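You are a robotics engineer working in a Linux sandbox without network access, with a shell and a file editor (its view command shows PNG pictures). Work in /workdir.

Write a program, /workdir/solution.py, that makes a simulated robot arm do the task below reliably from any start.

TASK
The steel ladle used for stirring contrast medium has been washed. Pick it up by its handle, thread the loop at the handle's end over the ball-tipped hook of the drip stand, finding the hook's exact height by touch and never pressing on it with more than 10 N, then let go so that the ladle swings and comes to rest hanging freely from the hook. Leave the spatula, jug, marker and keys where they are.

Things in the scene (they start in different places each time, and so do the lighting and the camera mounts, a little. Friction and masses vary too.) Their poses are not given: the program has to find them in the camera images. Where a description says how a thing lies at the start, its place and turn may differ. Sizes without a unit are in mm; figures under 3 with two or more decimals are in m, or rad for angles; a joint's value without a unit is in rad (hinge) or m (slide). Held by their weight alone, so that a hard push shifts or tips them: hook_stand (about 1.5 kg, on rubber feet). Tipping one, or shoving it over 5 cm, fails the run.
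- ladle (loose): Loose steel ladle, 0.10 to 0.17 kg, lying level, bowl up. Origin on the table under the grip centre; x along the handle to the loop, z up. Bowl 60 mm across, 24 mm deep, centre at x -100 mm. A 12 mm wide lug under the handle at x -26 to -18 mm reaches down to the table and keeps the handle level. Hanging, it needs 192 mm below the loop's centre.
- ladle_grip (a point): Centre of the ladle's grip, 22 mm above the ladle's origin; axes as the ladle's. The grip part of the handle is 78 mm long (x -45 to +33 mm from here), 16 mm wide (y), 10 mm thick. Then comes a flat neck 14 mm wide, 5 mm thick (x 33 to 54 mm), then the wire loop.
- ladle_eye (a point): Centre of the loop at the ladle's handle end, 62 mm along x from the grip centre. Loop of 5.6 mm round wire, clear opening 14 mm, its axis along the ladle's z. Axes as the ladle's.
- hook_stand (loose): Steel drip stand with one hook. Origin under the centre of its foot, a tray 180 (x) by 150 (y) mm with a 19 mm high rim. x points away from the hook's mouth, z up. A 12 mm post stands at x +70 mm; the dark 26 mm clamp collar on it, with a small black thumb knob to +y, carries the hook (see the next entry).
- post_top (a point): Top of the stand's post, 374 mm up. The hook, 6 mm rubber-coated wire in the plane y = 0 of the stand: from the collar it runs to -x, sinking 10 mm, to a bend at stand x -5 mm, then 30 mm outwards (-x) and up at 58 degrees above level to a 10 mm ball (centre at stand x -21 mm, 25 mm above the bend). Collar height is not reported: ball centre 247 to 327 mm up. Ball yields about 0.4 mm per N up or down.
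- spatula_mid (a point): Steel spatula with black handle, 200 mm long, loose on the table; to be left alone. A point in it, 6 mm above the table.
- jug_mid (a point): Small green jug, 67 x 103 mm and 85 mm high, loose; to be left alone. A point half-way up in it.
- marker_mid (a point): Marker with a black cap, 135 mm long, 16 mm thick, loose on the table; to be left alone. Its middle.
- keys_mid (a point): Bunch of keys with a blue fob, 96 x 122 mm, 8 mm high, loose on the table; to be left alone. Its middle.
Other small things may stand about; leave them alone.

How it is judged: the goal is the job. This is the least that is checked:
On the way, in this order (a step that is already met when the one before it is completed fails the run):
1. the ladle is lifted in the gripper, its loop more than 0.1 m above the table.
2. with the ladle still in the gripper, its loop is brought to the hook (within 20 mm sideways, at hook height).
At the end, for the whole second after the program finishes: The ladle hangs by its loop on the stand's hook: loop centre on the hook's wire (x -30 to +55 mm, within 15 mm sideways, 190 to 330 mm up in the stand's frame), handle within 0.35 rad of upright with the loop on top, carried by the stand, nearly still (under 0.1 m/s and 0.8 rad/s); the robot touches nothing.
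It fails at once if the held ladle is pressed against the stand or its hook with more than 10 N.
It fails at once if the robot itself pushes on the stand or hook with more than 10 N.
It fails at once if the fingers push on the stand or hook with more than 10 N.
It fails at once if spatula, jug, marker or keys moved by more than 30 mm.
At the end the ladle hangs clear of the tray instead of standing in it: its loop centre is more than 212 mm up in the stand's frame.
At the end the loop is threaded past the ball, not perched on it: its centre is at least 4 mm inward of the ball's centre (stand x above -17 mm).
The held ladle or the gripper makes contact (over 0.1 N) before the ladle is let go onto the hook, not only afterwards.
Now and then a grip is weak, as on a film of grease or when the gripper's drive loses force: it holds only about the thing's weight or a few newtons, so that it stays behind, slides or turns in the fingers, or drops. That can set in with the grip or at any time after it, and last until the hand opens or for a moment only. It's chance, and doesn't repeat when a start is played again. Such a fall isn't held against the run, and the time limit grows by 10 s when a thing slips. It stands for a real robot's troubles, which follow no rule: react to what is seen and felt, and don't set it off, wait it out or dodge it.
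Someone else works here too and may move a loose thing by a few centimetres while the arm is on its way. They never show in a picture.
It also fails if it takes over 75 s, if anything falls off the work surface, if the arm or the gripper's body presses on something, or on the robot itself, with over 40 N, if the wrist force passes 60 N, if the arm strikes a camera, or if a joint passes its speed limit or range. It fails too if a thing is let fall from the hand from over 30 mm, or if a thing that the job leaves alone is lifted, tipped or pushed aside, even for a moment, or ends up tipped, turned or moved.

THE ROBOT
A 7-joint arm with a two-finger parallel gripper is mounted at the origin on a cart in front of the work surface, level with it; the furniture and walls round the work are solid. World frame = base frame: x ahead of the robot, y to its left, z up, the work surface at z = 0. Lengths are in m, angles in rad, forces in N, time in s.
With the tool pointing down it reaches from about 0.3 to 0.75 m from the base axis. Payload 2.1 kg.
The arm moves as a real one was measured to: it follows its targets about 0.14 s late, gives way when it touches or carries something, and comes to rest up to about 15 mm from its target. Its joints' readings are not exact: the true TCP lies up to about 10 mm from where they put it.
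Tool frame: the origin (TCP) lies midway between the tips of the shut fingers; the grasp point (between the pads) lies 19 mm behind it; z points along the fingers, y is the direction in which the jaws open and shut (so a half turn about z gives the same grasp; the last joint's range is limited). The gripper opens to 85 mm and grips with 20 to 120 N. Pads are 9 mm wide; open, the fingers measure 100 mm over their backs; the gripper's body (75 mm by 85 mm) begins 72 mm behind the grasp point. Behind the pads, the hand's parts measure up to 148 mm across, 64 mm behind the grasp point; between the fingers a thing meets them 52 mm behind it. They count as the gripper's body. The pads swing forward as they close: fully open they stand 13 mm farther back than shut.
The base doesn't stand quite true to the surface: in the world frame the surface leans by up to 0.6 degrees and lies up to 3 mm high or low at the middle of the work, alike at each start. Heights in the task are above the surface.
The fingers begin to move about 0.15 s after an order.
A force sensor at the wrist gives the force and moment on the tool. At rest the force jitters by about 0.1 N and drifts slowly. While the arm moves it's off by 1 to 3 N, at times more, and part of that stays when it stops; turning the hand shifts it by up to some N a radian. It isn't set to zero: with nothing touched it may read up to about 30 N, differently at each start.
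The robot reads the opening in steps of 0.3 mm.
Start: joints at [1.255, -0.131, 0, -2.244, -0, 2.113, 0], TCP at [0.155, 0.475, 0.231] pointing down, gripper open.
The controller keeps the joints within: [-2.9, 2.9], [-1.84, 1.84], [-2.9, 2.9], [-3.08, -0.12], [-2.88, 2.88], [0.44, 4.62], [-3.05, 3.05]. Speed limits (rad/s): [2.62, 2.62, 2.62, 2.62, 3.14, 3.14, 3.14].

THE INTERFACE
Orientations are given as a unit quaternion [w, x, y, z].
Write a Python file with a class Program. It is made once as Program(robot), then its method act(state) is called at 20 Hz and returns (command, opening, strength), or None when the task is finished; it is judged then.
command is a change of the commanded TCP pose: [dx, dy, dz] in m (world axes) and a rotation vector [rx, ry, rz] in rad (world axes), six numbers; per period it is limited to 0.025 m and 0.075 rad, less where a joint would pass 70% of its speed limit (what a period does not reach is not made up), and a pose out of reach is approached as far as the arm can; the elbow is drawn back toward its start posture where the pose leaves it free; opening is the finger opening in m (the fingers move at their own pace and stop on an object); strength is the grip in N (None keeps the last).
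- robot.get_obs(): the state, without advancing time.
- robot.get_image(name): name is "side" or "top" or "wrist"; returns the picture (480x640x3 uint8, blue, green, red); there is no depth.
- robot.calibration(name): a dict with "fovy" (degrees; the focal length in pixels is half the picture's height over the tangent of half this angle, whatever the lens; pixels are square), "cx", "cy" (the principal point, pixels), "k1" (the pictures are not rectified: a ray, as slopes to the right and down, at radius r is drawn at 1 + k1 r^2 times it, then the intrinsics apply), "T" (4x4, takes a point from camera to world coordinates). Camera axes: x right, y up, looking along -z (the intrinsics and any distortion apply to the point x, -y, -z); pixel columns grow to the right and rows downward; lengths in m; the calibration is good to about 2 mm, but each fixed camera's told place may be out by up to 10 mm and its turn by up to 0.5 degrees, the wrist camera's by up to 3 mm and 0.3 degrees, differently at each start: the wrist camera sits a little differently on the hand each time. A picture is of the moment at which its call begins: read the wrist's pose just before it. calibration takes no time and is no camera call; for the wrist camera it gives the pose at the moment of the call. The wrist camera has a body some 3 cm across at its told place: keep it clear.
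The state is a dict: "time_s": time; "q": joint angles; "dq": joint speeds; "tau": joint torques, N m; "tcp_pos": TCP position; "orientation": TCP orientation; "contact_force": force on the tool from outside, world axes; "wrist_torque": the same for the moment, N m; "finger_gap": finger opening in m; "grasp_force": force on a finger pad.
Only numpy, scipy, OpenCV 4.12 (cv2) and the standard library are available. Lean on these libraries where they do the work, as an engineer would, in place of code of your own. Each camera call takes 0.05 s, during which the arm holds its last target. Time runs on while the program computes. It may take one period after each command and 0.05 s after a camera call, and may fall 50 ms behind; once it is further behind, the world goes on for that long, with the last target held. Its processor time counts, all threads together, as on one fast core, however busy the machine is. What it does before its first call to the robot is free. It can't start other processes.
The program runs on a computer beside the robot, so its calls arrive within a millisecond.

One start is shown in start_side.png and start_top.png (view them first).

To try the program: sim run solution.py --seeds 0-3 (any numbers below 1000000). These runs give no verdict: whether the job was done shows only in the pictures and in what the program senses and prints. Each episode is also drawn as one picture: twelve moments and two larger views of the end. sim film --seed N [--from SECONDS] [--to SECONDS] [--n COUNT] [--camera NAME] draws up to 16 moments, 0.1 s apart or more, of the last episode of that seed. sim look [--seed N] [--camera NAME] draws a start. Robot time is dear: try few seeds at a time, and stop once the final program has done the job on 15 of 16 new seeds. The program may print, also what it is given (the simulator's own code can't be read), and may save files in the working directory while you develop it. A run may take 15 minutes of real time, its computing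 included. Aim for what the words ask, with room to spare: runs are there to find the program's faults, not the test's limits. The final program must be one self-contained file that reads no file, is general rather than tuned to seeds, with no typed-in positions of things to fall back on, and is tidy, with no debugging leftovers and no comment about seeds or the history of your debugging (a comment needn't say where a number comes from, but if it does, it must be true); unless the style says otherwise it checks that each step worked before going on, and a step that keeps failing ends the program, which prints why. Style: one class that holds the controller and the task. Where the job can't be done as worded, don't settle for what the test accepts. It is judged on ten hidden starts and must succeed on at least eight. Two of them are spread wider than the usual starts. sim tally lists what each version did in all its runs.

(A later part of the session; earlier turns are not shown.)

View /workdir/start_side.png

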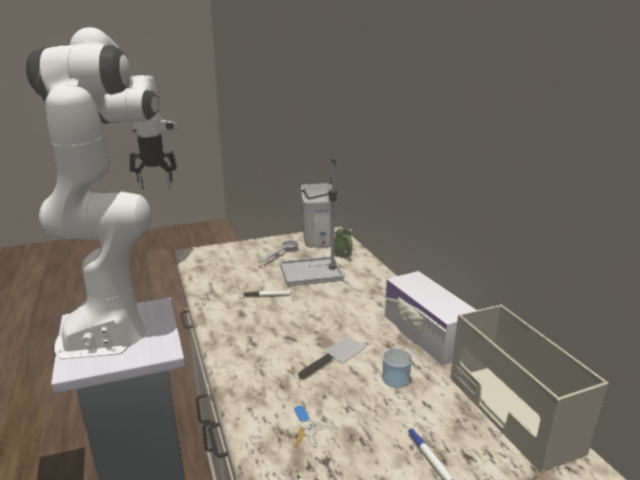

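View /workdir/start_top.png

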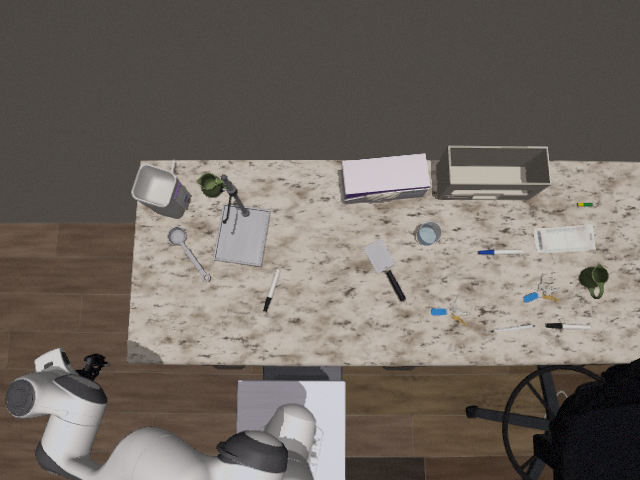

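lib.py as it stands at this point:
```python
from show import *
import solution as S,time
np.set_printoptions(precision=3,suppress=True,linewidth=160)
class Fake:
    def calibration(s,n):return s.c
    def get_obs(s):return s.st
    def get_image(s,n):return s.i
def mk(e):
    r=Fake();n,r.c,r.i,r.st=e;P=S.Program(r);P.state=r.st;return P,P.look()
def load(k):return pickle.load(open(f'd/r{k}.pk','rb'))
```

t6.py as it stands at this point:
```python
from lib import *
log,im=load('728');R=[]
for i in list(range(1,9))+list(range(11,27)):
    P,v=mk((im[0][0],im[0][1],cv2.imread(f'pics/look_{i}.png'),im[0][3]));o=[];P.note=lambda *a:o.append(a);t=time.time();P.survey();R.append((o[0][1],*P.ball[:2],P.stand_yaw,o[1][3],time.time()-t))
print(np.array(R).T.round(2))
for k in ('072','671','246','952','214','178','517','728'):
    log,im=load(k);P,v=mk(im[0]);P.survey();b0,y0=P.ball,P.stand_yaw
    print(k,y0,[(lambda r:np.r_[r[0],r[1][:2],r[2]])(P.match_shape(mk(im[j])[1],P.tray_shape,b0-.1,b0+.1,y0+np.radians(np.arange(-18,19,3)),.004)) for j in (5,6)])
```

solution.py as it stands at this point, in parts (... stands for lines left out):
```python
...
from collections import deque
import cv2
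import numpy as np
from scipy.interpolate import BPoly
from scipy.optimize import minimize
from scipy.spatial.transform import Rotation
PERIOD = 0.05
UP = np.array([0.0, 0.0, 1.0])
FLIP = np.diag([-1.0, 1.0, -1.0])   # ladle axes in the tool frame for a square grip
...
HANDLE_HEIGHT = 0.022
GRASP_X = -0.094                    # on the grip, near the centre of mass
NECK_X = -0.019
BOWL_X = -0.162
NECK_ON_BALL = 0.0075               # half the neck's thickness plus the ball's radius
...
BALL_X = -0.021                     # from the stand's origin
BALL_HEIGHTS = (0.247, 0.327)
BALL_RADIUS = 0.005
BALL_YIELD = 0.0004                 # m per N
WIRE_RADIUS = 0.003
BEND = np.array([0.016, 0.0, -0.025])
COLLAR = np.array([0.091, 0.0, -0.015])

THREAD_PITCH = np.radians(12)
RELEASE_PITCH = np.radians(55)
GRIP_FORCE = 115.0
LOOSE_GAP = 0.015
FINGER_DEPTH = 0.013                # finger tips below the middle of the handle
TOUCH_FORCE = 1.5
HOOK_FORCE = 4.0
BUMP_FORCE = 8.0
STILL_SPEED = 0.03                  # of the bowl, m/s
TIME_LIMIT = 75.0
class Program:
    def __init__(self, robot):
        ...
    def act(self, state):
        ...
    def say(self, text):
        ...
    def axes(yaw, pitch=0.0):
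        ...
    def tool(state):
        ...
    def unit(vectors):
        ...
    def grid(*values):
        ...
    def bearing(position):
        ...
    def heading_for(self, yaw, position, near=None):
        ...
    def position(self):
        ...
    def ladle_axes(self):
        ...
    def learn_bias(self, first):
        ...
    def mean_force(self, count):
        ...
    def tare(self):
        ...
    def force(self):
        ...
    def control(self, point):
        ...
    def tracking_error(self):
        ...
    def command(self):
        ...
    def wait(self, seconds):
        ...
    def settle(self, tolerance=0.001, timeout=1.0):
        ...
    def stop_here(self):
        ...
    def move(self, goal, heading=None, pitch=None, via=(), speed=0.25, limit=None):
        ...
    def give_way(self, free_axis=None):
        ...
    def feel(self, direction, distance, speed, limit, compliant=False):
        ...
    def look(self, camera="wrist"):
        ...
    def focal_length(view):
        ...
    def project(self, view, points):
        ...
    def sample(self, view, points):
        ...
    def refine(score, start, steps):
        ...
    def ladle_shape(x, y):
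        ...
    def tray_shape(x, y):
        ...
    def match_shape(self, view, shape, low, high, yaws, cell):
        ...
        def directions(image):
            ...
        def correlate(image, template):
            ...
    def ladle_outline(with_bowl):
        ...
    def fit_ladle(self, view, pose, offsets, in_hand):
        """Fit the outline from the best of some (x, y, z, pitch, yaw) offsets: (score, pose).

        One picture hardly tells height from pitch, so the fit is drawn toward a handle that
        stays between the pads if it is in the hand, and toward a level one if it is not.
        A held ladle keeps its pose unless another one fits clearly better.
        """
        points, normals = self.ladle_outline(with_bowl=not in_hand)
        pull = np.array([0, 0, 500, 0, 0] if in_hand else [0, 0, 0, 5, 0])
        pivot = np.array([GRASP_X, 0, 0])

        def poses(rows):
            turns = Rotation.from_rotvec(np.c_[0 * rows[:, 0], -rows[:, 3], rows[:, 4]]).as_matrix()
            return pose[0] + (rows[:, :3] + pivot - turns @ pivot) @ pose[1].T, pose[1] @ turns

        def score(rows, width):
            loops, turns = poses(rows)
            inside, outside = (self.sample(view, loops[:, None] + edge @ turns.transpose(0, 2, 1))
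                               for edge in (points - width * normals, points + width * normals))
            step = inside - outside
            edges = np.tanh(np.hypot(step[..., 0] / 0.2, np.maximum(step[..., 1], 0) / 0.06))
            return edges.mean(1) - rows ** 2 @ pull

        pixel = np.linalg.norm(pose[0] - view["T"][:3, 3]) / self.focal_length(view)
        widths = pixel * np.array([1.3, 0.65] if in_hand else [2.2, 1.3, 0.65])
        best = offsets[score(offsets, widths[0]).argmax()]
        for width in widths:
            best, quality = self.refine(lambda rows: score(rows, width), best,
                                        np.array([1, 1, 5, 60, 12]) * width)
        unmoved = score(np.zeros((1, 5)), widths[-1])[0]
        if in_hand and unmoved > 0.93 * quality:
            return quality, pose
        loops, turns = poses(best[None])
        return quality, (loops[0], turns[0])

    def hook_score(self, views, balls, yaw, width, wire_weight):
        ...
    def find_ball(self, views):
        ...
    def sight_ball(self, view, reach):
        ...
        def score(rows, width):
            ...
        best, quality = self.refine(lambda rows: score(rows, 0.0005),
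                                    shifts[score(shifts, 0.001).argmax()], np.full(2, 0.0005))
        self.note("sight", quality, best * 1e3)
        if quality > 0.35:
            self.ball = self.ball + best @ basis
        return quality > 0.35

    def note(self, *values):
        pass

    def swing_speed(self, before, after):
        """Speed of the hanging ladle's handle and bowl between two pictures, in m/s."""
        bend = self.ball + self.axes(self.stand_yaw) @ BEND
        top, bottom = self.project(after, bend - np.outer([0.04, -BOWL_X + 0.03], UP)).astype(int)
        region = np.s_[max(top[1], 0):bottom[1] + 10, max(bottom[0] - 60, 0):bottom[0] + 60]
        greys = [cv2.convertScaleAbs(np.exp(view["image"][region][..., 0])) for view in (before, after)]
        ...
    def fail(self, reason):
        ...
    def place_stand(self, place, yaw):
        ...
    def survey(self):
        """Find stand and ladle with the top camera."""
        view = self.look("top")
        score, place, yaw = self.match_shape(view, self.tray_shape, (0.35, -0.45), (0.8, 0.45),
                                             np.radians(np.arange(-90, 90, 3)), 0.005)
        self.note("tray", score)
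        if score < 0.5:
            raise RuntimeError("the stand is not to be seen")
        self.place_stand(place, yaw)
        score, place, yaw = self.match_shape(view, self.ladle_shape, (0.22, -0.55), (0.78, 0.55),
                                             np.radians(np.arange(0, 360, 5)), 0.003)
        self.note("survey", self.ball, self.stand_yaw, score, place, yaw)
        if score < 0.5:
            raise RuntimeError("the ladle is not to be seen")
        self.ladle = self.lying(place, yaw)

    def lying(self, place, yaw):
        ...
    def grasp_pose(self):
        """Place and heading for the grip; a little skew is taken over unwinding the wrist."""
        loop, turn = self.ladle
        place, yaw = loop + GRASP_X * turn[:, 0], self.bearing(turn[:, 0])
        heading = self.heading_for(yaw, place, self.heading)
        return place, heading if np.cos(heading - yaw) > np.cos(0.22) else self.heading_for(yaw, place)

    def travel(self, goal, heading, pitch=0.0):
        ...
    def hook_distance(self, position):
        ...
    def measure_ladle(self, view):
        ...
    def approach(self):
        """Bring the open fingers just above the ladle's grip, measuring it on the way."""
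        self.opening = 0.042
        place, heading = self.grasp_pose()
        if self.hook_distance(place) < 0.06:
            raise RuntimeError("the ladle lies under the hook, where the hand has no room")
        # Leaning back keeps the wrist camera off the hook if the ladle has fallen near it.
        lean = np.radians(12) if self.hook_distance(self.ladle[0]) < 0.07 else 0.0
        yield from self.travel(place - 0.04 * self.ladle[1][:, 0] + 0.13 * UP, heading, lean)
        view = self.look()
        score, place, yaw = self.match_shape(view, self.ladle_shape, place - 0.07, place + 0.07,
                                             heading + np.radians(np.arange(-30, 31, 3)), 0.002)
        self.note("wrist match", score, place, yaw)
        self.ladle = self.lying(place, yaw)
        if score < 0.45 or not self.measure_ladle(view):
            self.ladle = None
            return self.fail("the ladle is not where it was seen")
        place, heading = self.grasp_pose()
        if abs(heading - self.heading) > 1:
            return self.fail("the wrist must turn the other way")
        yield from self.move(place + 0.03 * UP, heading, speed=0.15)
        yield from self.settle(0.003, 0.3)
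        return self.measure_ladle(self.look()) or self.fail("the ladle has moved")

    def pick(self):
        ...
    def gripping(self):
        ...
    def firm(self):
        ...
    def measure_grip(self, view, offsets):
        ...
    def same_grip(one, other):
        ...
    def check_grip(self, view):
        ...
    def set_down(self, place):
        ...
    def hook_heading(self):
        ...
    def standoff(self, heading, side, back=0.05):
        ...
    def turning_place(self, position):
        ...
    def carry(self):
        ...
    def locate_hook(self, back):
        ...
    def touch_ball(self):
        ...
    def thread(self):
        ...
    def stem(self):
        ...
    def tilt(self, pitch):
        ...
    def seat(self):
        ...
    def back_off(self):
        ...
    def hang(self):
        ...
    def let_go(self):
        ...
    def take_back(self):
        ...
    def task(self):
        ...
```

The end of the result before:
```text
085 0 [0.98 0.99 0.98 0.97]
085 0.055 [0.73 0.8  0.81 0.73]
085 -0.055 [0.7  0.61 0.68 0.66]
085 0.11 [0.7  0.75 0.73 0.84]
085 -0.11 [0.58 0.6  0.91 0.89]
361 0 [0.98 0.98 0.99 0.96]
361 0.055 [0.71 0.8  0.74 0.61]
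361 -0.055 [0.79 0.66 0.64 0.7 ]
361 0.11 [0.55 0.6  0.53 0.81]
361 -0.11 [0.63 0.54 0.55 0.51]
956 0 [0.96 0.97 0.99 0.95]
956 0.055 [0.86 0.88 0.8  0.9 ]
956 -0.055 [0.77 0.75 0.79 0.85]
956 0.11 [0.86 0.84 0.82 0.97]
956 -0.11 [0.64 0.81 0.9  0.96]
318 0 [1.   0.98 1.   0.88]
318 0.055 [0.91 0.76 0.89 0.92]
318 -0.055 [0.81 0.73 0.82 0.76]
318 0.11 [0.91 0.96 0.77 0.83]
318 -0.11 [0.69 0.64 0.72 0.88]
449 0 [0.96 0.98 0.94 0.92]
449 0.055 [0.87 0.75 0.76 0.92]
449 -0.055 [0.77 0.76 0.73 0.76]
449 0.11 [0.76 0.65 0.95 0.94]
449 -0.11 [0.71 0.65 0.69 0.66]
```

```bash
cd /workdir; cat ed.py - > ed1.py <<'E'
import re
rep("unmoved > 0.93","unmoved > 0.86")
rep("RELEASE_PITCH = np.radians(55)","RELEASE_PITCH = np.radians(60)")
rep('''    def note(self, *values):
        pass

''','')
s=re.sub(r"^ *self\.note\(.*\n","",s,flags=re.M)
open('solution.py','w').write(s)
E
python3 ed1.py; cat solution.py; awk 'length>110' solution.py
```

```text
"""Hang the ladle by its loop on the drip stand's hook.

The top camera finds ladle and stand. The ladle is gripped with the wrist camera above its
loop, so that loop and ball are measured in the same picture and the errors of camera mount
and joints cancel. The ball's height is found by touching it with the ladle's neck. The loop
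is threaded, the ladle tilted most of the way to hanging, seated by touch and let go.

A ladle pose is (centre of the loop, rotation matrix of the ladle's axes). The hand's turn is
a heading (azimuth from fingers to wrist camera, not wrapped) and a pitch (camera side up).
"""
from collections import deque

import cv2
import numpy as np
from scipy.interpolate import BPoly
from scipy.optimize import minimize
from scipy.spatial.transform import Rotation

PERIOD = 0.05
UP = np.array([0.0, 0.0, 1.0])
FLIP = np.diag([-1.0, 1.0, -1.0])   # ladle axes in the tool frame for a square grip

# The ladle, measured from the centre of its loop.
HANDLE_HEIGHT = 0.022
GRASP_X = -0.094                    # on the grip, near the centre of mass
NECK_X = -0.019
BOWL_X = -0.162
NECK_ON_BALL = 0.0075               # half the neck's thickness plus the ball's radius

# The hook in the stand's axes, measured from the centre of its ball.
BALL_X = -0.021                     # from the stand's origin
BALL_HEIGHTS = (0.247, 0.327)
BALL_RADIUS = 0.005
BALL_YIELD = 0.0004                 # m per N
WIRE_RADIUS = 0.003
BEND = np.array([0.016, 0.0, -0.025])
COLLAR = np.array([0.091, 0.0, -0.015])

THREAD_PITCH = np.radians(12)
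RELEASE_PITCH = np.radians(60)
GRIP_FORCE = 115.0
LOOSE_GAP = 0.015
FINGER_DEPTH = 0.013                # finger tips below the middle of the handle
TOUCH_FORCE = 1.5
HOOK_FORCE = 4.0
BUMP_FORCE = 8.0
STILL_SPEED = 0.03                  # of the bowl, m/s
TIME_LIMIT = 75.0


class Program:
    def __init__(self, robot):
        cv2.setNumThreads(1)
        self.robot = robot
        self.state = None
        self.opening = 0.085
        self.point = np.zeros(3)            # the controlled point, in the tool frame
        self.target = self.heading = self.pitch = None
        self.references = deque(maxlen=6)   # recent tool poses asked for
        self.readings = []                  # (tool rotation, wrist force) of every period
        self.bias_rows, self.bias_values = 0.5 * np.eye(3), np.zeros(3)
        self.tool_bias, self.world_bias = np.zeros(3), np.zeros(3)
        self.ball = self.stand_yaw = None
        self.ladle = None                   # pose on the table
        self.free_spot = None               # where it was first gripped: (place, heading)
        self.held = None                    # pose in the tool frame, None if unusable
        self.slips = 0                      # seen during the present grip
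        self.time_limit = TIME_LIMIT
        self.steps = self.task()

    def act(self, state):
        self.state = state
        self.readings.append((self.tool(state)[1], np.array(state["contact_force"])))
        try:
            return next(self.steps), self.opening, GRIP_FORCE
        except StopIteration:
            return None
        except RuntimeError as reason:
            self.say(f"giving up: {reason}")
            return None

    def say(self, text):
        print(f"{self.state['time_s']:5.1f} s  {text}")

    # ---------------------------------------------------------------- geometry

    @staticmethod
    def axes(yaw, pitch=0.0):
        return Rotation.from_euler("ZY", [yaw, -pitch]).as_matrix()

    @staticmethod
    def tool(state):
        turn = Rotation.from_quat(state["orientation"], scalar_first=True)
        return np.array(state["tcp_pos"]), turn.as_matrix()

    @staticmethod
    def unit(vectors):
        return vectors / np.linalg.norm(vectors, axis=-1, keepdims=True)

    @staticmethod
    def grid(*values):
        return np.stack(np.meshgrid(*values), -1).reshape(-1, len(values))

    @staticmethod
    def bearing(position):
        return np.arctan2(position[1], position[0])

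    def heading_for(self, yaw, position, near=None):
        """The heading for a yaw, wound as close to near as can be, within the last joint's range."""
        bearing = self.bearing(position)
        near = bearing + np.pi if near is None else near
        heading = near + (yaw - near + np.pi) % (2 * np.pi) - np.pi
        return np.clip(heading, bearing + 0.12, bearing + 2 * np.pi - 0.12)

    def position(self):
        origin, turn = self.tool(self.state)
        return origin + turn @ self.point

    def ladle_axes(self):
        return self.tool(self.state)[1] @ self.held[1]

    # ---------------------------------------------------------------- force

    def learn_bias(self, first):
        """Learn the part of the sensor's offset that turns with the hand.

        The readings from index first on must be free of contact and under one load.
        """
        turns, forces = (np.array(column) for column in zip(*self.readings[first:]))
        self.bias_rows = np.vstack([self.bias_rows, (turns - turns.mean(0)).reshape(-1, 3)])
        self.bias_values = np.r_[self.bias_values, (forces - forces.mean(0)).ravel()]
        self.tool_bias = np.linalg.lstsq(self.bias_rows, self.bias_values, rcond=None)[0]

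    def mean_force(self, count):
        recent = self.readings[-count:]
        return np.mean([force - turn @ self.tool_bias for turn, force in recent], axis=0)

    def tare(self):
        self.world_bias = self.mean_force(5)

    def force(self):
        return self.mean_force(2) - self.world_bias

    # ---------------------------------------------------------------- motion

    def control(self, point):
        """Make another point of the tool the controlled one, without moving."""
        self.target = self.target + self.references[-1][1] @ (point - self.point)
        self.point = point

    def tracking_error(self):
        """Where the lagging arm should have the controlled point by now, less where it is."""
        due = [origin + turn @ self.point for origin, turn in list(self.references)[:4]]
        return np.mean(due, axis=0) - self.position()

    def command(self):
        """One period's command: the reference's change, plus integral action on friction."""
        turn = self.axes(self.heading, self.pitch) @ FLIP
        origin = self.target - turn @ self.point
        last_origin, last_turn = self.references[-1]
        actual = self.tool(self.state)[1]
        twist = 1.5 * PERIOD * Rotation.from_matrix(self.references[1][1] @ actual.T).as_rotvec()
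        shift = 3.5 * PERIOD * np.clip(self.tracking_error(), -0.01, 0.01)
        shift -= np.cross(twist, actual @ self.point)
        self.references.append((origin, turn))
        return np.r_[origin - last_origin + shift,
                     Rotation.from_matrix(turn @ last_turn.T).as_rotvec() + twist]

    def wait(self, seconds):
        for _ in range(round(seconds / PERIOD)):
            yield self.command()

    def settle(self, tolerance=0.001, timeout=1.0):
        yield from self.wait(0.25)
        for _ in range(round(timeout / PERIOD)):
            if np.linalg.norm(self.tracking_error()) < tolerance:
                return
            yield self.command()

    def stop_here(self):
        self.target = self.position()
        turn = self.references[-1][1]
        self.references.extend([(self.target - turn @ self.point, turn)] * self.references.maxlen)

    def move(self, goal, heading=None, pitch=None, via=(), speed=0.25, limit=None):
        """Move smoothly along a Bezier curve; False if a force or a dropped ladle stopped it."""
        start = np.array([self.heading, self.pitch])
        change = np.array([self.heading if heading is None else heading,
                           self.pitch if pitch is None else pitch]) - start
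        path = BPoly(np.array([self.target, *via, goal])[:, None], [0, 1])(np.linspace(0, 1, 60))
        run = np.r_[0, np.cumsum(np.linalg.norm(np.diff(path, axis=0), axis=1) + 1e-9)]
        seconds = max(0.3 + run[-1] / speed, np.linalg.norm(change) / 0.9)
        for phase in np.linspace(0, np.pi, round(seconds / PERIOD) + 1)[1:]:
            if limit and np.linalg.norm(self.force()) > limit:
                self.stop_here()
                return False
            if self.held is not None and not self.gripping():
                return False
            share = 0.5 - 0.5 * np.cos(phase)
            self.target = np.array([np.interp(share * run[-1], run, axis) for axis in path.T])
            heading, self.pitch = start + share * change
            self.heading = self.heading_for(heading, self.target, heading)
            yield self.command()
        return True

    def give_way(self, free_axis=None):
        """Let the target yield to a contact force, except along free_axis."""
        force = self.force()
        if free_axis is not None:
            force = force - (force @ free_axis) * free_axis
        size = np.linalg.norm(force)
        if size > 1.2:
            self.target = self.target + force / size * min(0.004 * (size - 1.2), 0.015) * PERIOD

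    def feel(self, direction, distance, speed, limit, compliant=False):
        """Advance until something pushes back by the limit; True if it did."""
        for _ in range(round(distance / speed / PERIOD)):
            force = self.force()
            if -force @ direction > limit or np.linalg.norm(force) > limit + 3:
                self.stop_here()
                return True
            if compliant:
                self.give_way(direction)
            self.target = self.target + direction * speed * PERIOD
            yield self.command()
        return False

    # ---------------------------------------------------------------- vision

    def look(self, camera="wrist"):
        """A picture as log brightness and blueness, with its calibration and the tool's pose.

        Steel is bluer than the stone of the work surface, in light and in shadow alike.
        """
        state = self.robot.get_obs()
        view = dict(self.robot.calibration(camera), tool=self.tool(state), time=state["time_s"])
        image = cv2.GaussianBlur(self.robot.get_image(camera).astype(np.float32), (0, 0), 0.7)
        blue, green, red = cv2.split(image)
        view["image"] = cv2.merge([np.log((blue + green + red) / 3 + 15),
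                                   (blue - red) / (blue + red + 40)])
        view["T"] = np.array(view["T"])
        return view

    @staticmethod
    def focal_length(view):
        return 240 / np.tan(np.radians(view["fovy"]) / 2)

    def project(self, view, points):
        local = (points - view["T"][:3, 3]) @ view["T"][:3, :3]
        depth = np.maximum(-local[..., 2], 1e-3)
        right, down = local[..., 0] / depth, -local[..., 1] / depth
        scale = self.focal_length(view) * (1 + view["k1"] * np.minimum(right ** 2 + down ** 2, 3))
        return np.stack([view["cx"] + scale * right, view["cy"] + scale * down], -1)

    def sample(self, view, points):
        """The picture's values at a two-dimensional array of world points."""
        return cv2.remap(view["image"], self.project(view, points).astype(np.float32), None,
                         cv2.INTER_LINEAR, borderMode=cv2.BORDER_REPLICATE)

    @staticmethod
    def refine(score, start, steps):
        """Local maximum of a score that takes one row of parameters per candidate."""
        count = len(steps)
        simplex = np.vstack([np.zeros(count), np.eye(count)])
        best = minimize(lambda x: -score((start + x * steps)[None])[0], simplex[0],
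                        method="Nelder-Mead",
                        options=dict(initial_simplex=simplex, xatol=0.05, fatol=1e-3))
        return start + best.x * steps, -best.fun

    @staticmethod
    def ladle_shape(x, y):
        """Signed distance from the ladle's plan, its origin at the grasp."""
        x = x + GRASP_X
        return np.minimum.reduce([np.hypot(x - BOWL_X, y) - 0.03,
                                  np.maximum(abs(x + 0.068) - 0.039, abs(y) - 0.008),
                                  np.maximum(abs(x + 0.07) - 0.062, abs(y) - 0.006),
                                  abs(np.hypot(x, y) - 0.0098) - 0.0028])

    @staticmethod
    def tray_shape(x, y):
        return np.maximum(abs(x) - 0.09, abs(y) - 0.075)

    def match_shape(self, view, shape, low, high, yaws, cell):
        """Search the picture's plan view for a flat steel shape: (score, place, yaw).

        The score blends the correlation of blueness with the agreement of edge directions,
        which is all that shows of steel lying on steel.
        """
        def directions(image):
            along_x, along_y = np.gradient(image)
            return (along_x + 1j * along_y) ** 2

        def correlate(image, template):
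            image, template = (np.dstack([a.real, a.imag]) if np.iscomplexobj(a) else a
                               for a in (image, template))
            return cv2.matchTemplate(image.astype(np.float32), template.astype(np.float32), cv2.TM_CCORR)

        half = int(0.135 / cell)
        xs, ys = (np.arange(a - half * cell, b + half * cell, cell) for a, b in zip(low[:2], high[:2]))
        plane = np.stack(np.meshgrid(xs, ys, [HANDLE_HEIGHT], indexing="ij"), -1)[:, :, 0]
        light, blue = cv2.split(self.sample(view, plane))
        edges = directions(light / 0.03) + directions(blue / 0.01)
        edges /= abs(edges) + 1
        blue = np.clip(blue - np.percentile(blue, 40), -0.01, 0.07)
        x, y = np.mgrid[-half:half + 1, -half:half + 1] * cell
        results = []
        for yaw in yaws:
            distance = shape(np.cos(yaw) * x + np.sin(yaw) * y, np.cos(yaw) * y - np.sin(yaw) * x)
            body, window = np.clip(0.5 - distance / (1.5 * cell), 0, 1), distance < 0.014
            outline = directions(body)
            body = (body - body[window].mean()) * window
            spread = correlate(blue ** 2, window) - correlate(blue, window) ** 2 / window.sum()
            spread = np.maximum(spread, 0) + window.sum() * 0.006 ** 2
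            score = (0.35 * correlate(blue, body / np.linalg.norm(body)) / np.sqrt(spread)
                     + 0.65 * correlate(edges, outline / abs(outline).sum()))
            row, column = np.unravel_index(score.argmax(), score.shape)
            results.append((float(score.max()), plane[row + half, column + half], yaw))
        return max(results, key=lambda result: result[0])

    @staticmethod
    def ladle_outline(with_bowl):
        """Points of the ladle's outline seen from above, and their outward normals."""
        angles = np.radians(np.arange(0, 360, 15))
        circle = np.c_[np.cos(angles), np.sin(angles), 0 * angles]
        outer, rim = circle[circle[:, 0] > -0.7], circle[circle[:, 0] < 0.9]
        points, normals = [0.007 * circle, 0.0126 * outer], [-circle, outer]
        for side in (-1, 1):
            for x in np.arange(-0.075, -0.013, 0.004):
                points.append([x, side * (0.008 if x < -0.029 else 0.007), 0.001])
< truncated lines 330-513 >
...adle = self.lying(place, yaw)
        if score < 0.45 or not self.measure_ladle(view):
            self.ladle = None
            return self.fail("the ladle is not where it was seen")
        place, heading = self.grasp_pose()
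        if abs(heading - self.heading) > 1:
            return self.fail("the wrist must turn the other way")
        yield from self.move(place + 0.03 * UP, heading, speed=0.15)
        yield from self.settle(0.003, 0.3)
        return self.measure_ladle(self.look()) or self.fail("the ladle has moved")

    def pick(self):
        """Grip the ladle and lift it; True if it is firmly held."""
        place, heading = self.grasp_pose()
        heading = self.heading_for(heading, place, self.heading)
        goal = place - FINGER_DEPTH * UP
        self.tare()
        yield from self.move(place + 0.012 * UP, heading, speed=0.08, limit=BUMP_FORCE)
        by_tray = self.hook_distance(place) < 0.16
        speed, limit = (0.014, 2.5) if by_tray else (0.04, 5.0)
        if (yield from self.feel(-UP, self.target[2] - goal[2], speed, limit)):
            yield from self.move(self.target + 0.005 * UP)
            if self.target[2] > place[2] + 0.005:
                return self.fail("the fingers met something above the handle")
        yield from self.settle(0.0015, 0.4)
        self.free_spot = self.free_spot or (goal, self.heading)
        axes = self.tool(self.state)[1].T @ self.ladle[1]
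        self.held = axes @ [-GRASP_X, 0, place[2] - self.position()[2]], axes
        self.opening = 0.0
        yield from self.wait(0.65)
        self.slips = 0
        near = np.linspace(-0.006, 0.006, 13)
        self.measure_grip(self.look(), self.grid(near, near, [0], 40 * near[::2], 12 * near[::2]))
        goal = self.target
        if self.firm():
            yield from self.move(goal + 0.11 * UP, speed=0.15)
            yield from self.wait(0.15)
            self.check_grip(self.look())
            if self.firm():
                return True
        yield from self.set_down(goal)
        return self.fail("the grip did not hold")

    def gripping(self):
        return self.opening == 0 and self.state["finger_gap"] > 0.004

    def firm(self):
        return self.held is not None and self.gripping() and self.state["grasp_force"] > GRIP_FORCE / 2

    def measure_grip(self, view, offsets):
        """Update the ladle's pose in the hand; it is None if the ladle can't be hung like that."""
        before, self.held = self.held, None
        if before is None or not self.gripping():
            return
        origin, turn = view["tool"]
        for search in (np.zeros((1, 5)), offsets):
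            quality, (loop, axes) = self.fit_ladle(
                view, (origin + turn @ before[0], turn @ before[1]), search, True)
            pose = (loop - origin) @ turn, turn.T @ axes
            if quality > 0.56 and self.same_grip(pose, before):
                break
        needed = 0.42 if self.same_grip(pose, before) else 0.5
        if quality > needed and abs(pose[1][2, 0]) < 0.4 and abs(pose[0][0] - GRASP_X) < 0.025:
            self.held = pose

    @staticmethod
    def same_grip(one, other):
        """Whether two poses in the hand agree; the camera's depth is the least certain."""
        return np.linalg.norm((one[0] - other[0]) * [1, 1, 0.25]) < 0.002

    def check_grip(self, view):
        """True if the grip is firm and the ladle has not moved in it."""
        before = self.held
        self.measure_grip(view, self.grid(np.linspace(-0.02, 0.02, 41), [0], [0],
                                          np.linspace(-0.42, 0.42, 15), np.linspace(-0.06, 0.06, 13)))
        if self.firm() and self.same_grip(self.held, before):
            return True
        self.slips += 1
        self.time_limit = TIME_LIMIT + 10
        return self.fail("the grip has slipped or weakened")

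    def set_down(self, place):
        """Lower the ladle onto the table from above place, and open the hand."""
        if self.gripping() and self.target[2] > place[2] + 0.005:
            self.control(np.zeros(3))
            yield from self.wait(0.2)
            self.tare()
            if (yield from self.feel(-UP, self.target[2] - place[2], 0.05, 3.0)):
                self.opening = LOOSE_GAP    # a ladle that has turned swivels back as its bowl lands
                yield from self.wait(0.3)
                yield from self.feel(-UP, self.target[2] - place[2], 0.04, BUMP_FORCE, compliant=True)
            yield from self.wait(0.3)
            self.ladle = self.lying(np.r_[self.target[:2], HANDLE_HEIGHT], self.heading)
        self.opening, self.held = 0.042, None
        yield from self.wait(0.5)

    # ---------------------------------------------------------------- hanging

    def hook_heading(self):
        """Along the hook, but slanted enough to the arm for wrist and elbow to make the tilt."""
        bearing = self.bearing(self.ball)
        slant = self.stand_yaw - bearing
        least = np.radians(np.interp(np.linalg.norm(self.ball[:2]), [0.47, 0.54], [45, 36]))
        return self.heading_for(bearing + np.copysign(max(abs(slant), least), slant), self.ball)

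    def standoff(self, heading, side, back=0.05):
        """A place for the loop above any hook, with the ball in clear view beside it."""
        offset = [-back, 0.045 * side, BALL_HEIGHTS[1] + 0.045]
        return self.ball * [1, 1, 0] + self.axes(heading) @ offset

    def turning_place(self, position):
        """A place on the robot's side of position, where the ladle has room to turn."""
        radius = np.clip(np.linalg.norm(self.ball[:2]) - 0.19, 0.3, 0.38)
        return self.axes(self.bearing(position)) @ [radius, 0, 0.18]

    def carry(self):
        heading = self.hook_heading()
        goal = self.standoff(heading, 1) - self.axes(heading, THREAD_PITCH) @ FLIP @ self.held[0]
        via = [self.turning_place(self.target)] * 2 + [goal - 0.08 * self.axes(heading)[:, 0]]
        first = len(self.readings)
        if (yield from self.move(goal, heading, THREAD_PITCH, via)):
            yield from self.wait(0.2)
            self.learn_bias(first)

    def locate_hook(self, back):
        """Triangulate the ball from two standoffs, then sight it from close by."""
        self.control(self.held[0])
        views = []
        for side in (1, -1):
            goal = self.standoff(self.heading, side, back)
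            if np.linalg.norm(goal - self.target) > 0.002:
                yield from self.move(goal, speed=0.15)
                yield from self.wait(0.3)
            views.append(self.look())
            if not self.check_grip(views[-1]):
                return False
            score, place, yaw = self.match_shape(views[-1], self.tray_shape, self.ball - 0.1, self.ball + 0.1,
                                                 self.stand_yaw + np.radians(np.arange(-18, 19, 3)), 0.004)
            if score > 0.5:
                self.place_stand(place, yaw)
        quality, ball, yaw = self.find_ball(views)
        if quality < 0.5:
            return self.fail("the hook is not to be seen")
        self.ball, self.stand_yaw = ball, yaw
        self.tare()
        along, _, normal = self.ladle_axes().T
        if not (yield from self.move(ball - 0.028 * along + 0.022 * normal, speed=0.12, limit=HOOK_FORCE)):
            return self.fail("met something on the way to the hook")
        yield from self.settle(0.002, 0.2)
        return self.sight_ball(self.look(), 0.005) or self.fail("the ball has moved")

    def touch_ball(self):
        """Find the ball's height by lowering the ladle's flat neck onto it."""
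        along, _, normal = self.ladle_axes().T
        yield from self.move(self.ball - NECK_X * along + 0.019 * normal, speed=0.08, limit=HOOK_FORCE)
        yield from self.settle(0.002, 0.3)
        self.tare()
        if not (yield from self.feel(-normal, 0.025, 0.009, TOUCH_FORCE)):
            return self.fail("the ball was not felt")
        normal = self.ladle_axes()[:, 2]
        rise = (self.position() - self.ball) @ normal - NECK_ON_BALL + BALL_YIELD * self.force() @ normal
        self.ball = self.ball + rise * normal
        self.say(f"felt the ball {self.ball[2] * 1000:.0f} mm up")
        return True

    def thread(self):
        """Centre the loop on the ball, pass it over, and take it half-way down the wire."""
        normal = self.ladle_axes()[:, 2]
        camera = np.array(self.robot.calibration("wrist")["T"])[:3, 3]
        in_line = self.ball + 0.013 * self.unit(camera - self.position())
        yield from self.move(in_line, via=[self.target + 0.012 * normal], speed=0.05)
        yield from self.settle(0.0015, 0.5)
        view = self.look()
        if not self.check_grip(view):
            return False
        if not self.sight_ball(view, 0.004):
            return self.fail("the ball is not to be seen through the loop")
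        self.control(self.held[0])
        self.target = self.ball + 0.013 * normal
        yield from self.settle(0.001, 1.2)
        self.tare()
        for goal, speed in ((self.ball - 0.004 * normal, 0.008), (self.ball + 0.016 * self.stem(), 0.012)):
            way = goal - self.target
            if (yield from self.feel(self.unit(way), np.linalg.norm(way), speed, HOOK_FORCE, compliant=True)):
                break
        yield from self.wait(0.2)
        view = self.look()
        self.check_grip(view)
        if self.held is None or not self.sight_ball(view, 0.004):
            return self.fail("the ball is not to be seen above the loop")
        self.control(self.held[0])
        depth = (self.ball - self.position()) @ self.ladle_axes()[:, 2]
        return depth > 0.006 or self.fail("the loop did not pass the ball")

    def stem(self):
        """Direction of the wire from the ball down to the bend."""
        return self.axes(self.stand_yaw) @ self.unit(BEND)

    def tilt(self, pitch):
        """Turn the ladle about its threaded loop, giving way to the wire."""
        sense, rate = np.sign(pitch - self.pitch), 0.0
        for _ in range(round(7 / PERIOD)):
            left = sense * (pitch - self.pitch)
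            elbow_shut = sense > 0 and self.state["q"][3] < -2.95
            if left < 0.005 or elbow_shut or not self.gripping():
                break
            wanted = min(3 * left, 0.28) if np.linalg.norm(self.force()) < 3 else 0.0
            rate += np.clip(wanted - rate, -0.05, 0.012)
            self.pitch += sense * rate * PERIOD
            self.give_way()
            yield self.command()
        yield from self.wait(0.3)

    def seat(self):
        """Tilt the ladle toward hanging and lower it until the hook takes its weight."""
        yield from self.tilt(RELEASE_PITCH - max(-np.arcsin(self.held[1][2, 0]), 0))
        if not self.gripping():
            return True
        self.tare()
        seated = yield from self.feel(self.stem(), 0.028, 0.011, TOUCH_FORCE, compliant=True)
        if seated or not self.check_grip(self.look()):
            return True                     # a ladle that slides in the fingers is held by the hook
        yield from self.feel(-self.stem(), 0.028, 0.02, HOOK_FORCE, compliant=True)
        yield from self.tilt(THREAD_PITCH)
        return self.fail("the hook was not felt under the loop")

    def back_off(self):
        """Lift the loop off and clear of the hook."""
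        way = self.ball - self.target
        if way[2] > 0 and np.linalg.norm(way[:2]) < 0.014:
            yield from self.feel(self.unit(way), np.linalg.norm(way), 0.012, HOOK_FORCE, compliant=True)
        rise = self.ball[2] + 0.03 - self.target[2]
        if (yield from self.feel(UP, rise, 0.02, HOOK_FORCE, compliant=True)):
            raise RuntimeError("the ladle is caught on the hook")

    def hang(self):
        """Put the held ladle's loop on the hook; False if the grip fails before that."""
        yield from self.carry()
        for back in (0.05, 0.04, 0.065, 0.03):
            near = yield from self.locate_hook(back)
            if near and (yield from self.touch_ball()) and (yield from self.thread()) and (yield from self.seat()):
                return True
            if near:
                if not self.gripping():
                    return True             # it may well have dropped onto the hook
                yield from self.back_off()
                if self.held is not None:
                    self.check_grip(self.look())
            if not self.firm() or self.slips > 1:
                return False
        raise RuntimeError("the loop could not be threaded")

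    def let_go(self):
        """Open the hand, withdraw and watch the swing die down; False if nothing swings there."""
        self.opening, self.held = 0.085, None
        yield from self.wait(0.35)
        pitch = max(self.pitch, np.radians(40))
        clear, goal = (self.target + 0.08 * self.axes(self.heading, p)[:, 2] for p in (self.pitch, pitch))
        yield from self.move(goal, pitch=pitch, via=[clear], speed=0.2)
        yield from self.wait(0.4)
        speeds, view = [], self.look()
        while self.state["time_s"] < self.time_limit - 2:
            yield from [np.zeros(6)] * 2
            before, view = view, self.look()
            speeds.append(self.swing_speed(before, view))
            still = STILL_SPEED if self.state["time_s"] < TIME_LIMIT - 4 else 2 * STILL_SPEED
            if len(speeds) >= 8 and max(speeds[-8:]) < still:
                return max(speeds) > STILL_SPEED or self.fail("nothing swings on the hook")
        raise RuntimeError("no time is left for the swing to die down")

    def take_back(self):
        """Return a badly held ladle to where it first lay."""
        place, heading = self.free_spot
        self.control(np.zeros(3))
        via = [self.target - 0.08 * self.axes(self.heading)[:, 0]] + [self.turning_place(place)] * 2
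        yield from self.move(place + 0.12 * UP, heading, 0.0, via)
        yield from self.set_down(place)

    def task(self):
        origin, turn = self.tool(self.state)
        self.target, self.pitch = origin, 0.0
        self.heading = self.heading_for(self.bearing(-turn[:, 0]), origin)
        self.references.extend([(origin, turn)] * self.references.maxlen)
        parking = self.target, self.heading
        self.survey()
        for _ in range(5):
            if self.ladle is None:
                yield from self.travel(*parking)
                self.survey()
            if not ((yield from self.approach()) and (yield from self.pick())):
                continue
            if (yield from self.hang()) and (yield from self.let_go()):
                self.say("the ladle hangs at rest on the hook")
                return
            self.ladle = self.held = None
            if self.gripping():
                yield from self.take_back()
        raise RuntimeError("the ladle could not be kept in the hand")
            if near and (yield from self.touch_ball()) and (yield from self.thread()) and (yield from self.seat()):
```

```bash
cd /workdir; cat ed.py - > ed1.py <<'E'
rep('''        return place, heading if np.cos(heading - yaw) > np.cos(0.22) else self.heading_for(yaw, place)
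''','''        if abs(heading - self.heading) > 0.5 or np.cos(heading - yaw) < np.cos(0.22):
            heading = self.heading_for(yaw, place)
        return place, heading
''')
rep("return max(speeds) > STILL_SPEED or","return max(speeds) > 2 * STILL_SPEED or")
rep('''            if near and (yield from self.touch_ball()) and (yield from self.thread()) and (yield from self.seat()):
                return True
            if near:
                if not self.gripping():
''','''            if near:
                if (yield from self.touch_ball()) and (yield from self.thread()) and (yield from self.seat()):
                    return True
                if not self.gripping():
''')
rep("near = yield from self.locate_hook(back)\n            if near:","if (yield from self.locate_hook(back)):")
rep("(0.35, -0.45), (0.8, 0.45),","*WORKSPACE,")
rep("(0.22, -0.55), (0.78, 0.55),","*WORKSPACE,")
rep('''FLIP = np.diag([-1.0, 1.0, -1.0])   # ladle axes in the tool frame for a square grip
''','''FLIP = np.diag([-1.0, 1.0, -1.0])   # ladle axes in the tool frame for a square grip
WORKSPACE = (0.22, -0.55), (0.8, 0.55)  # corners of the area that is searched
''')
rep('''HANDLE_HEIGHT = 0.022
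GRASP_X''','''HANDLE_HEIGHT = 0.022               # above the table
GRASP_X''')
rep('''LOOSE_GAP = 0.015
''','''PICK_GAP = 0.042
LOOSE_GAP = 0.015                   # holds the handle only lightly
''')
rep("self.opening = 0.042","self.opening = PICK_GAP")
rep("self.opening, self.held = 0.042, None","self.opening, self.held = PICK_GAP, None")
rep("def settle(self, tolerance=0.001, timeout=1.0)","def settle(self, tolerance, timeout=1.0)")
rep('''        self.time_limit = TIME_LIMIT + 10
''','''        self.time_limit = TIME_LIMIT + SLIP_ALLOWANCE
''')
rep("TIME_LIMIT = 75.0\n","TIME_LIMIT = 75.0\nSLIP_ALLOWANCE = 10.0\n")
rep('''    def carry(self):
''','''    def carry(self):
        """Take the ladle to the first standoff, coming in from the robot's side."""
''')
open('solution.py','w').write(s)
E
python3 ed1.py; sed -n '/def ladle_outline/,/def pick/p' solution.py; python3 t6.py 2>&1 | tail -3; python3 - <<'E'
from lib import *
log,im=load('728');R=[]
for i in list(range(1,9))+list(range(11,27)):
    P,v=mk((im[0][0],im[0][1],cv2.imread(f'pics/look_{i}.png'),im[0][3]));t=time.time();P.survey();R.append((*P.ball[:2],P.stand_yaw,*P.ladle[0][:2],time.time()-t))
print(np.array(R).T.round(2))
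E
```

```text
    def ladle_outline(with_bowl):
        """Points of the ladle's outline seen from above, and their outward normals."""
        angles = np.radians(np.arange(0, 360, 15))
        circle = np.c_[np.cos(angles), np.sin(angles), 0 * angles]
        outer, rim = circle[circle[:, 0] > -0.7], circle[circle[:, 0] < 0.9]
        points, normals = [0.007 * circle, 0.0126 * outer], [-circle, outer]
        for side in (-1, 1):
            for x in np.arange(-0.075, -0.013, 0.004):
                points.append([x, side * (0.008 if x < -0.029 else 0.007), 0.001])
                normals.append([0, side, 0])
        if with_bowl:
            points.append(0.03 * rim + [BOWL_X, 0, 0.002])
            normals.append(rim)
        return np.vstack(points), np.vstack(normals)

    def fit_ladle(self, view, pose, offsets, in_hand):
        """Fit the outline from the best of some (x, y, z, pitch, yaw) offsets: (score, pose).

        One picture hardly tells height from pitch, so the fit is drawn toward a handle that
        stays between the pads if it is in the hand, and toward a level one if it is not.
        A held ladle keeps its pose unless another one fits clearly better.
        """
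        points, normals = self.ladle_outline(with_bowl=not in_hand)
        pull = np.array([0, 0, 500, 0, 0] if in_hand else [0, 0, 0, 5, 0])
        pivot = np.array([GRASP_X, 0, 0])

        def poses(rows):
            turns = Rotation.from_rotvec(np.c_[0 * rows[:, 0], -rows[:, 3], rows[:, 4]]).as_matrix()
            return pose[0] + (rows[:, :3] + pivot - turns @ pivot) @ pose[1].T, pose[1] @ turns

        def score(rows, width):
            loops, turns = poses(rows)
            inside, outside = (self.sample(view, loops[:, None] + edge @ turns.transpose(0, 2, 1))
                               for edge in (points - width * normals, points + width * normals))
            step = inside - outside
            edges = np.tanh(np.hypot(step[..., 0] / 0.2, np.maximum(step[..., 1], 0) / 0.06))
            return edges.mean(1) - rows ** 2 @ pull

        pixel = np.linalg.norm(pose[0] - view["T"][:3, 3]) / self.focal_length(view)
        widths = pixel * np.array([1.3, 0.65] if in_hand else [2.2, 1.3, 0.65])
        best = offsets[score(offsets, widths[0]).argmax()]
        for width in widths:
            best, quality = self.refine(lambda rows: score(rows, width), best,
                                        np.array([1, 1, 5, 60, 12]) * width)
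        unmoved = score(np.zeros((1, 5)), widths[-1])[0]
        if in_hand and unmoved > 0.86 * quality:
            return quality, pose
        loops, turns = poses(best[None])
        return quality, (loops[0], turns[0])

    def hook_score(self, views, balls, yaw, width, wire_weight):
        """How much darker than its surroundings the hook is, for each place of the ball."""
        turn = self.axes(yaw)
        wire = BEND + np.linspace(0.1, 0.75, 8)[:, None] * (COLLAR - BEND)
        angles = np.radians(np.linspace(55, 305, 16))[:, None]
        total = 0
        for view in views:
            sight = self.unit(balls.mean(0) - view["T"][:3, 3])
            across = self.unit(np.cross(sight, turn[:, 0]))
            normals = np.cos(angles) * np.cross(across, sight) + np.sin(angles) * across
            points, weights = BALL_RADIUS * normals, np.ones(len(normals))
            for side in (across, -across) if wire_weight else ():
                points = np.vstack([points, wire @ turn.T + WIRE_RADIUS * side])
                normals = np.vstack([normals, np.tile(side, (len(wire), 1))])
                weights = np.r_[weights, np.full(len(wire), wire_weight)]
            inside, outside = (self.sample(view, balls[:, None] + edge)[..., 0]
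                               for edge in (points - width * normals, points + width * normals))
            total = total + np.tanh((outside - inside) / 0.3) @ weights / weights.sum()
        return total / len(views)

    def find_ball(self, views):
        """Triangulate the ball from views of a wide region: (score, ball, stand's yaw)."""
        spread = np.arange(-0.05, 0.05, 0.0015)
        heights = np.arange(BALL_HEIGHTS[0] - 0.015, BALL_HEIGHTS[1] + 0.015, 0.003)
        candidates = []
        for view in views:
            camera = view["T"][:3, 3]
            places = self.grid(self.ball[0] + spread, self.ball[1] + spread, BALL_HEIGHTS)
            score = self.hook_score([view], places, self.stand_yaw, 0.0018, 0)
            rays = places[np.argsort(score)[-25:]] - camera
            shares = (heights[:, None] - camera[2]) / rays[:, 2]
            candidates.append((camera + shares[..., None] * rays).reshape(-1, 3))
        candidates = np.vstack(candidates)
        yaws = self.stand_yaw + np.radians([-8, -4, 0, 4, 8])
        scores = np.array([self.hook_score(views, candidates, yaw, 0.0018, 0.5) for yaw in yaws])
        row, column = np.unravel_index(scores.argmax(), scores.shape)
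        best = np.r_[candidates[column], yaws[row]]
        for width in (0.0015, 0.0007):
            best, _ = self.refine(
                lambda rows: self.hook_score(views, rows[:, :3], rows[0, 3], width, 0.5),
                best, np.array([1, 1, 3, 30]) * width)
        worst = min(self.hook_score([view], best[None, :3], best[3], 0.001, 0.3)[0] for view in views)
        return worst, best[:3], best[3]

    def sight_ball(self, view, reach):
        """Move the ball's estimate across the line of sight onto its picture; True if seen."""
        sight = self.unit(self.ball - view["T"][:3, 3])
        across = self.unit(np.cross(sight, view["T"][:3, 0]))
        basis = np.array([across, np.cross(sight, across)])

        def score(rows, width):
            return self.hook_score([view], self.ball + rows @ basis, self.stand_yaw, width, 0)

        shifts = self.grid(*[np.arange(-reach, reach, 0.0005)] * 2)
        best, quality = self.refine(lambda rows: score(rows, 0.0005),
                                    shifts[score(shifts, 0.001).argmax()], np.full(2, 0.0005))
        if quality > 0.35:
            self.ball = self.ball + best @ basis
        return quality > 0.35

    def swing_speed(self, before, after):
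        """Speed of the hanging ladle's handle and bowl between two pictures, in m/s."""
        bend = self.ball + self.axes(self.stand_yaw) @ BEND
        top, bottom = self.project(after, bend - np.outer([0.04, -BOWL_X + 0.03], UP)).astype(int)
        region = np.s_[max(top[1], 0):bottom[1] + 10, max(bottom[0] - 60, 0):bottom[0] + 60]
        greys = [cv2.convertScaleAbs(np.exp(view["image"][region][..., 0])) for view in (before, after)]
        flow = cv2.DISOpticalFlow_create(cv2.DISOPTICAL_FLOW_PRESET_MEDIUM).calc(*greys, None)
        pixels = np.percentile(np.linalg.norm(flow - np.median(flow, axis=(0, 1)), axis=2), 97)
        pixels_per_metre = np.linalg.norm(bottom - top) / (-BOWL_X - 0.01)
        return pixels / pixels_per_metre / (after["time"] - before["time"])

    # ---------------------------------------------------------------- finding and gripping

    def fail(self, reason):
        self.say(reason)
        return False

    def place_stand(self, place, yaw):
        self.stand_yaw = yaw
        self.ball = place * [1, 1, 0] + self.axes(yaw) @ [BALL_X, 0, np.mean(BALL_HEIGHTS)]

    def survey(self):
        """Find stand and ladle with the top camera."""
        view = self.look("top")
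        score, place, yaw = self.match_shape(view, self.tray_shape, *WORKSPACE,
                                             np.radians(np.arange(-90, 90, 3)), 0.005)
        if score < 0.5:
            raise RuntimeError("the stand is not to be seen")
        self.place_stand(place, yaw)
        score, place, yaw = self.match_shape(view, self.ladle_shape, *WORKSPACE,
                                             np.radians(np.arange(0, 360, 5)), 0.003)
        if score < 0.5:
            raise RuntimeError("the ladle is not to be seen")
        self.ladle = self.lying(place, yaw)

    def lying(self, place, yaw):
        return place - GRASP_X * self.axes(yaw)[:, 0], self.axes(yaw)

    def grasp_pose(self):
        """Place and heading for the grip; a little skew is taken over unwinding the wrist."""
        loop, turn = self.ladle
        place, yaw = loop + GRASP_X * turn[:, 0], self.bearing(turn[:, 0])
        heading = self.heading_for(yaw, place, self.heading)
        if abs(heading - self.heading) > 0.5 or np.cos(heading - yaw) < np.cos(0.22):
            heading = self.heading_for(yaw, place)
        return place, heading

    def travel(self, goal, heading, pitch=0.0):
        """Take the empty hand somewhere: straight if it is near, else over the stand's post."""
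        self.control(np.zeros(3))
        far = np.linalg.norm((goal - self.target)[:2]) > 0.1 or abs(heading - self.heading) > 1
        within_reach = goal * min(1, 0.55 / np.linalg.norm(goal[:2]))
        via = [np.r_[p[:2], z] for p, z in ((self.target, 0.53), (within_reach, 0.6), (goal, 0.46))]
        first = len(self.readings)
        yield from self.move(goal, heading, pitch, via if far else (), speed=0.28)
        yield from self.settle(0.012)
        self.learn_bias(first)

    def hook_distance(self, position):
        """Distance, seen from above, to the hook and its post."""
        x, y, _ = (position - self.ball) @ self.axes(self.stand_yaw)
        return np.hypot(x - np.clip(x, 0, COLLAR[0]), y)

    def measure_ladle(self, view):
        near = np.arange(-0.004, 0.005, 0.002)
        quality, pose = self.fit_ladle(view, self.ladle,
                                       self.grid(near, near, 3 * near, [0], 8 * near), False)
        if quality < 0.36:
            return False
        self.ladle = self.lying(pose[0] + GRASP_X * pose[1][:, 0], self.bearing(pose[1][:, 0]))
        return True

    def approach(self):
        """Bring the open fingers just above the ladle's grip, measuring it on the way."""
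        self.opening = PICK_GAP
        place, heading = self.grasp_pose()
        if self.hook_distance(place) < 0.06:
            raise RuntimeError("the ladle lies under the hook, where the hand has no room")
        # Leaning back keeps the wrist camera off the hook if the ladle has fallen near it.
        lean = np.radians(12) if self.hook_distance(self.ladle[0]) < 0.07 else 0.0
        yield from self.travel(place - 0.04 * self.ladle[1][:, 0] + 0.13 * UP, heading, lean)
        view = self.look()
        score, place, yaw = self.match_shape(view, self.ladle_shape, place - 0.07, place + 0.07,
                                             heading + np.radians(np.arange(-30, 31, 3)), 0.002)
        self.ladle = self.lying(place, yaw)
        if score < 0.45 or not self.measure_ladle(view):
            self.ladle = None
            return self.fail("the ladle is not where it was seen")
        place, heading = self.grasp_pose()
        if abs(heading - self.heading) > 1:
            return self.fail("the wrist must turn the other way")
        yield from self.move(place + 0.03 * UP, heading, speed=0.15)
        yield from self.settle(0.003, 0.3)
        return self.measure_ladle(self.look()) or self.fail("the ladle has moved")

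    def pick(self):
    P,v=mk((im[0][0],im[0][1],cv2.imread(f'pics/look_{i}.png'),im[0][3]));o=[];P.note=lambda *a:o.append(a);t=time.time();P.survey();R.append((o[0][1],*P.ball[:2],P.stand_yaw,o[1][3],time.time()-t))
                                                                                                                                               ~^^^
IndexError: list index out of range
[[ 0.56  0.53  0.63  0.58  0.62  0.61  0.59  0.57  0.57  0.55  0.57  0.57  0.52  0.66  0.54  0.61  0.55  0.65  0.54  0.61  0.64  0.56  0.5   0.64]
 [ 0.    0.09  0.07 -0.04  0.07 -0.01  0.09  0.15  0.09  0.07 -0.01  0.11  0.15 -0.03  0.06  0.17  0.11  0.01  0.01  0.12  0.07  0.08 -0.11  0.12]
 [-0.31  0.31 -0.21  0.05 -0.21 -0.1  -0.1  -0.16  0.21  0.16 -0.21 -0.31 -0.21 -0.1   0.26 -0.26 -0.1  -0.05 -0.26 -0.26  0.05 -0.26  0.05 -0.26]
 [ 0.46  0.51  0.51  0.44  0.34  0.56  0.33  0.38  0.44  0.49  0.43  0.45  0.52  0.56  0.45  0.46  0.53  0.49  0.48  0.38  0.38  0.59  0.49  0.48]
 [ 0.26 -0.25 -0.1   0.2   0.25  0.1  -0.26 -0.33  0.35 -0.27  0.45  0.22 -0.3   0.37 -0.17  0.23 -0.12 -0.25 -0.22 -0.18 -0.35  0.31 -0.26 -0.16]
 [ 1.13  1.08  1.09  1.09  1.11  1.14  1.16  1.15  1.16  1.13  1.12  1.11  1.11  1.14  1.17  1.14  1.12  1.12  1.1   1.08  1.07  1.09  1.09  1.05]]
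```

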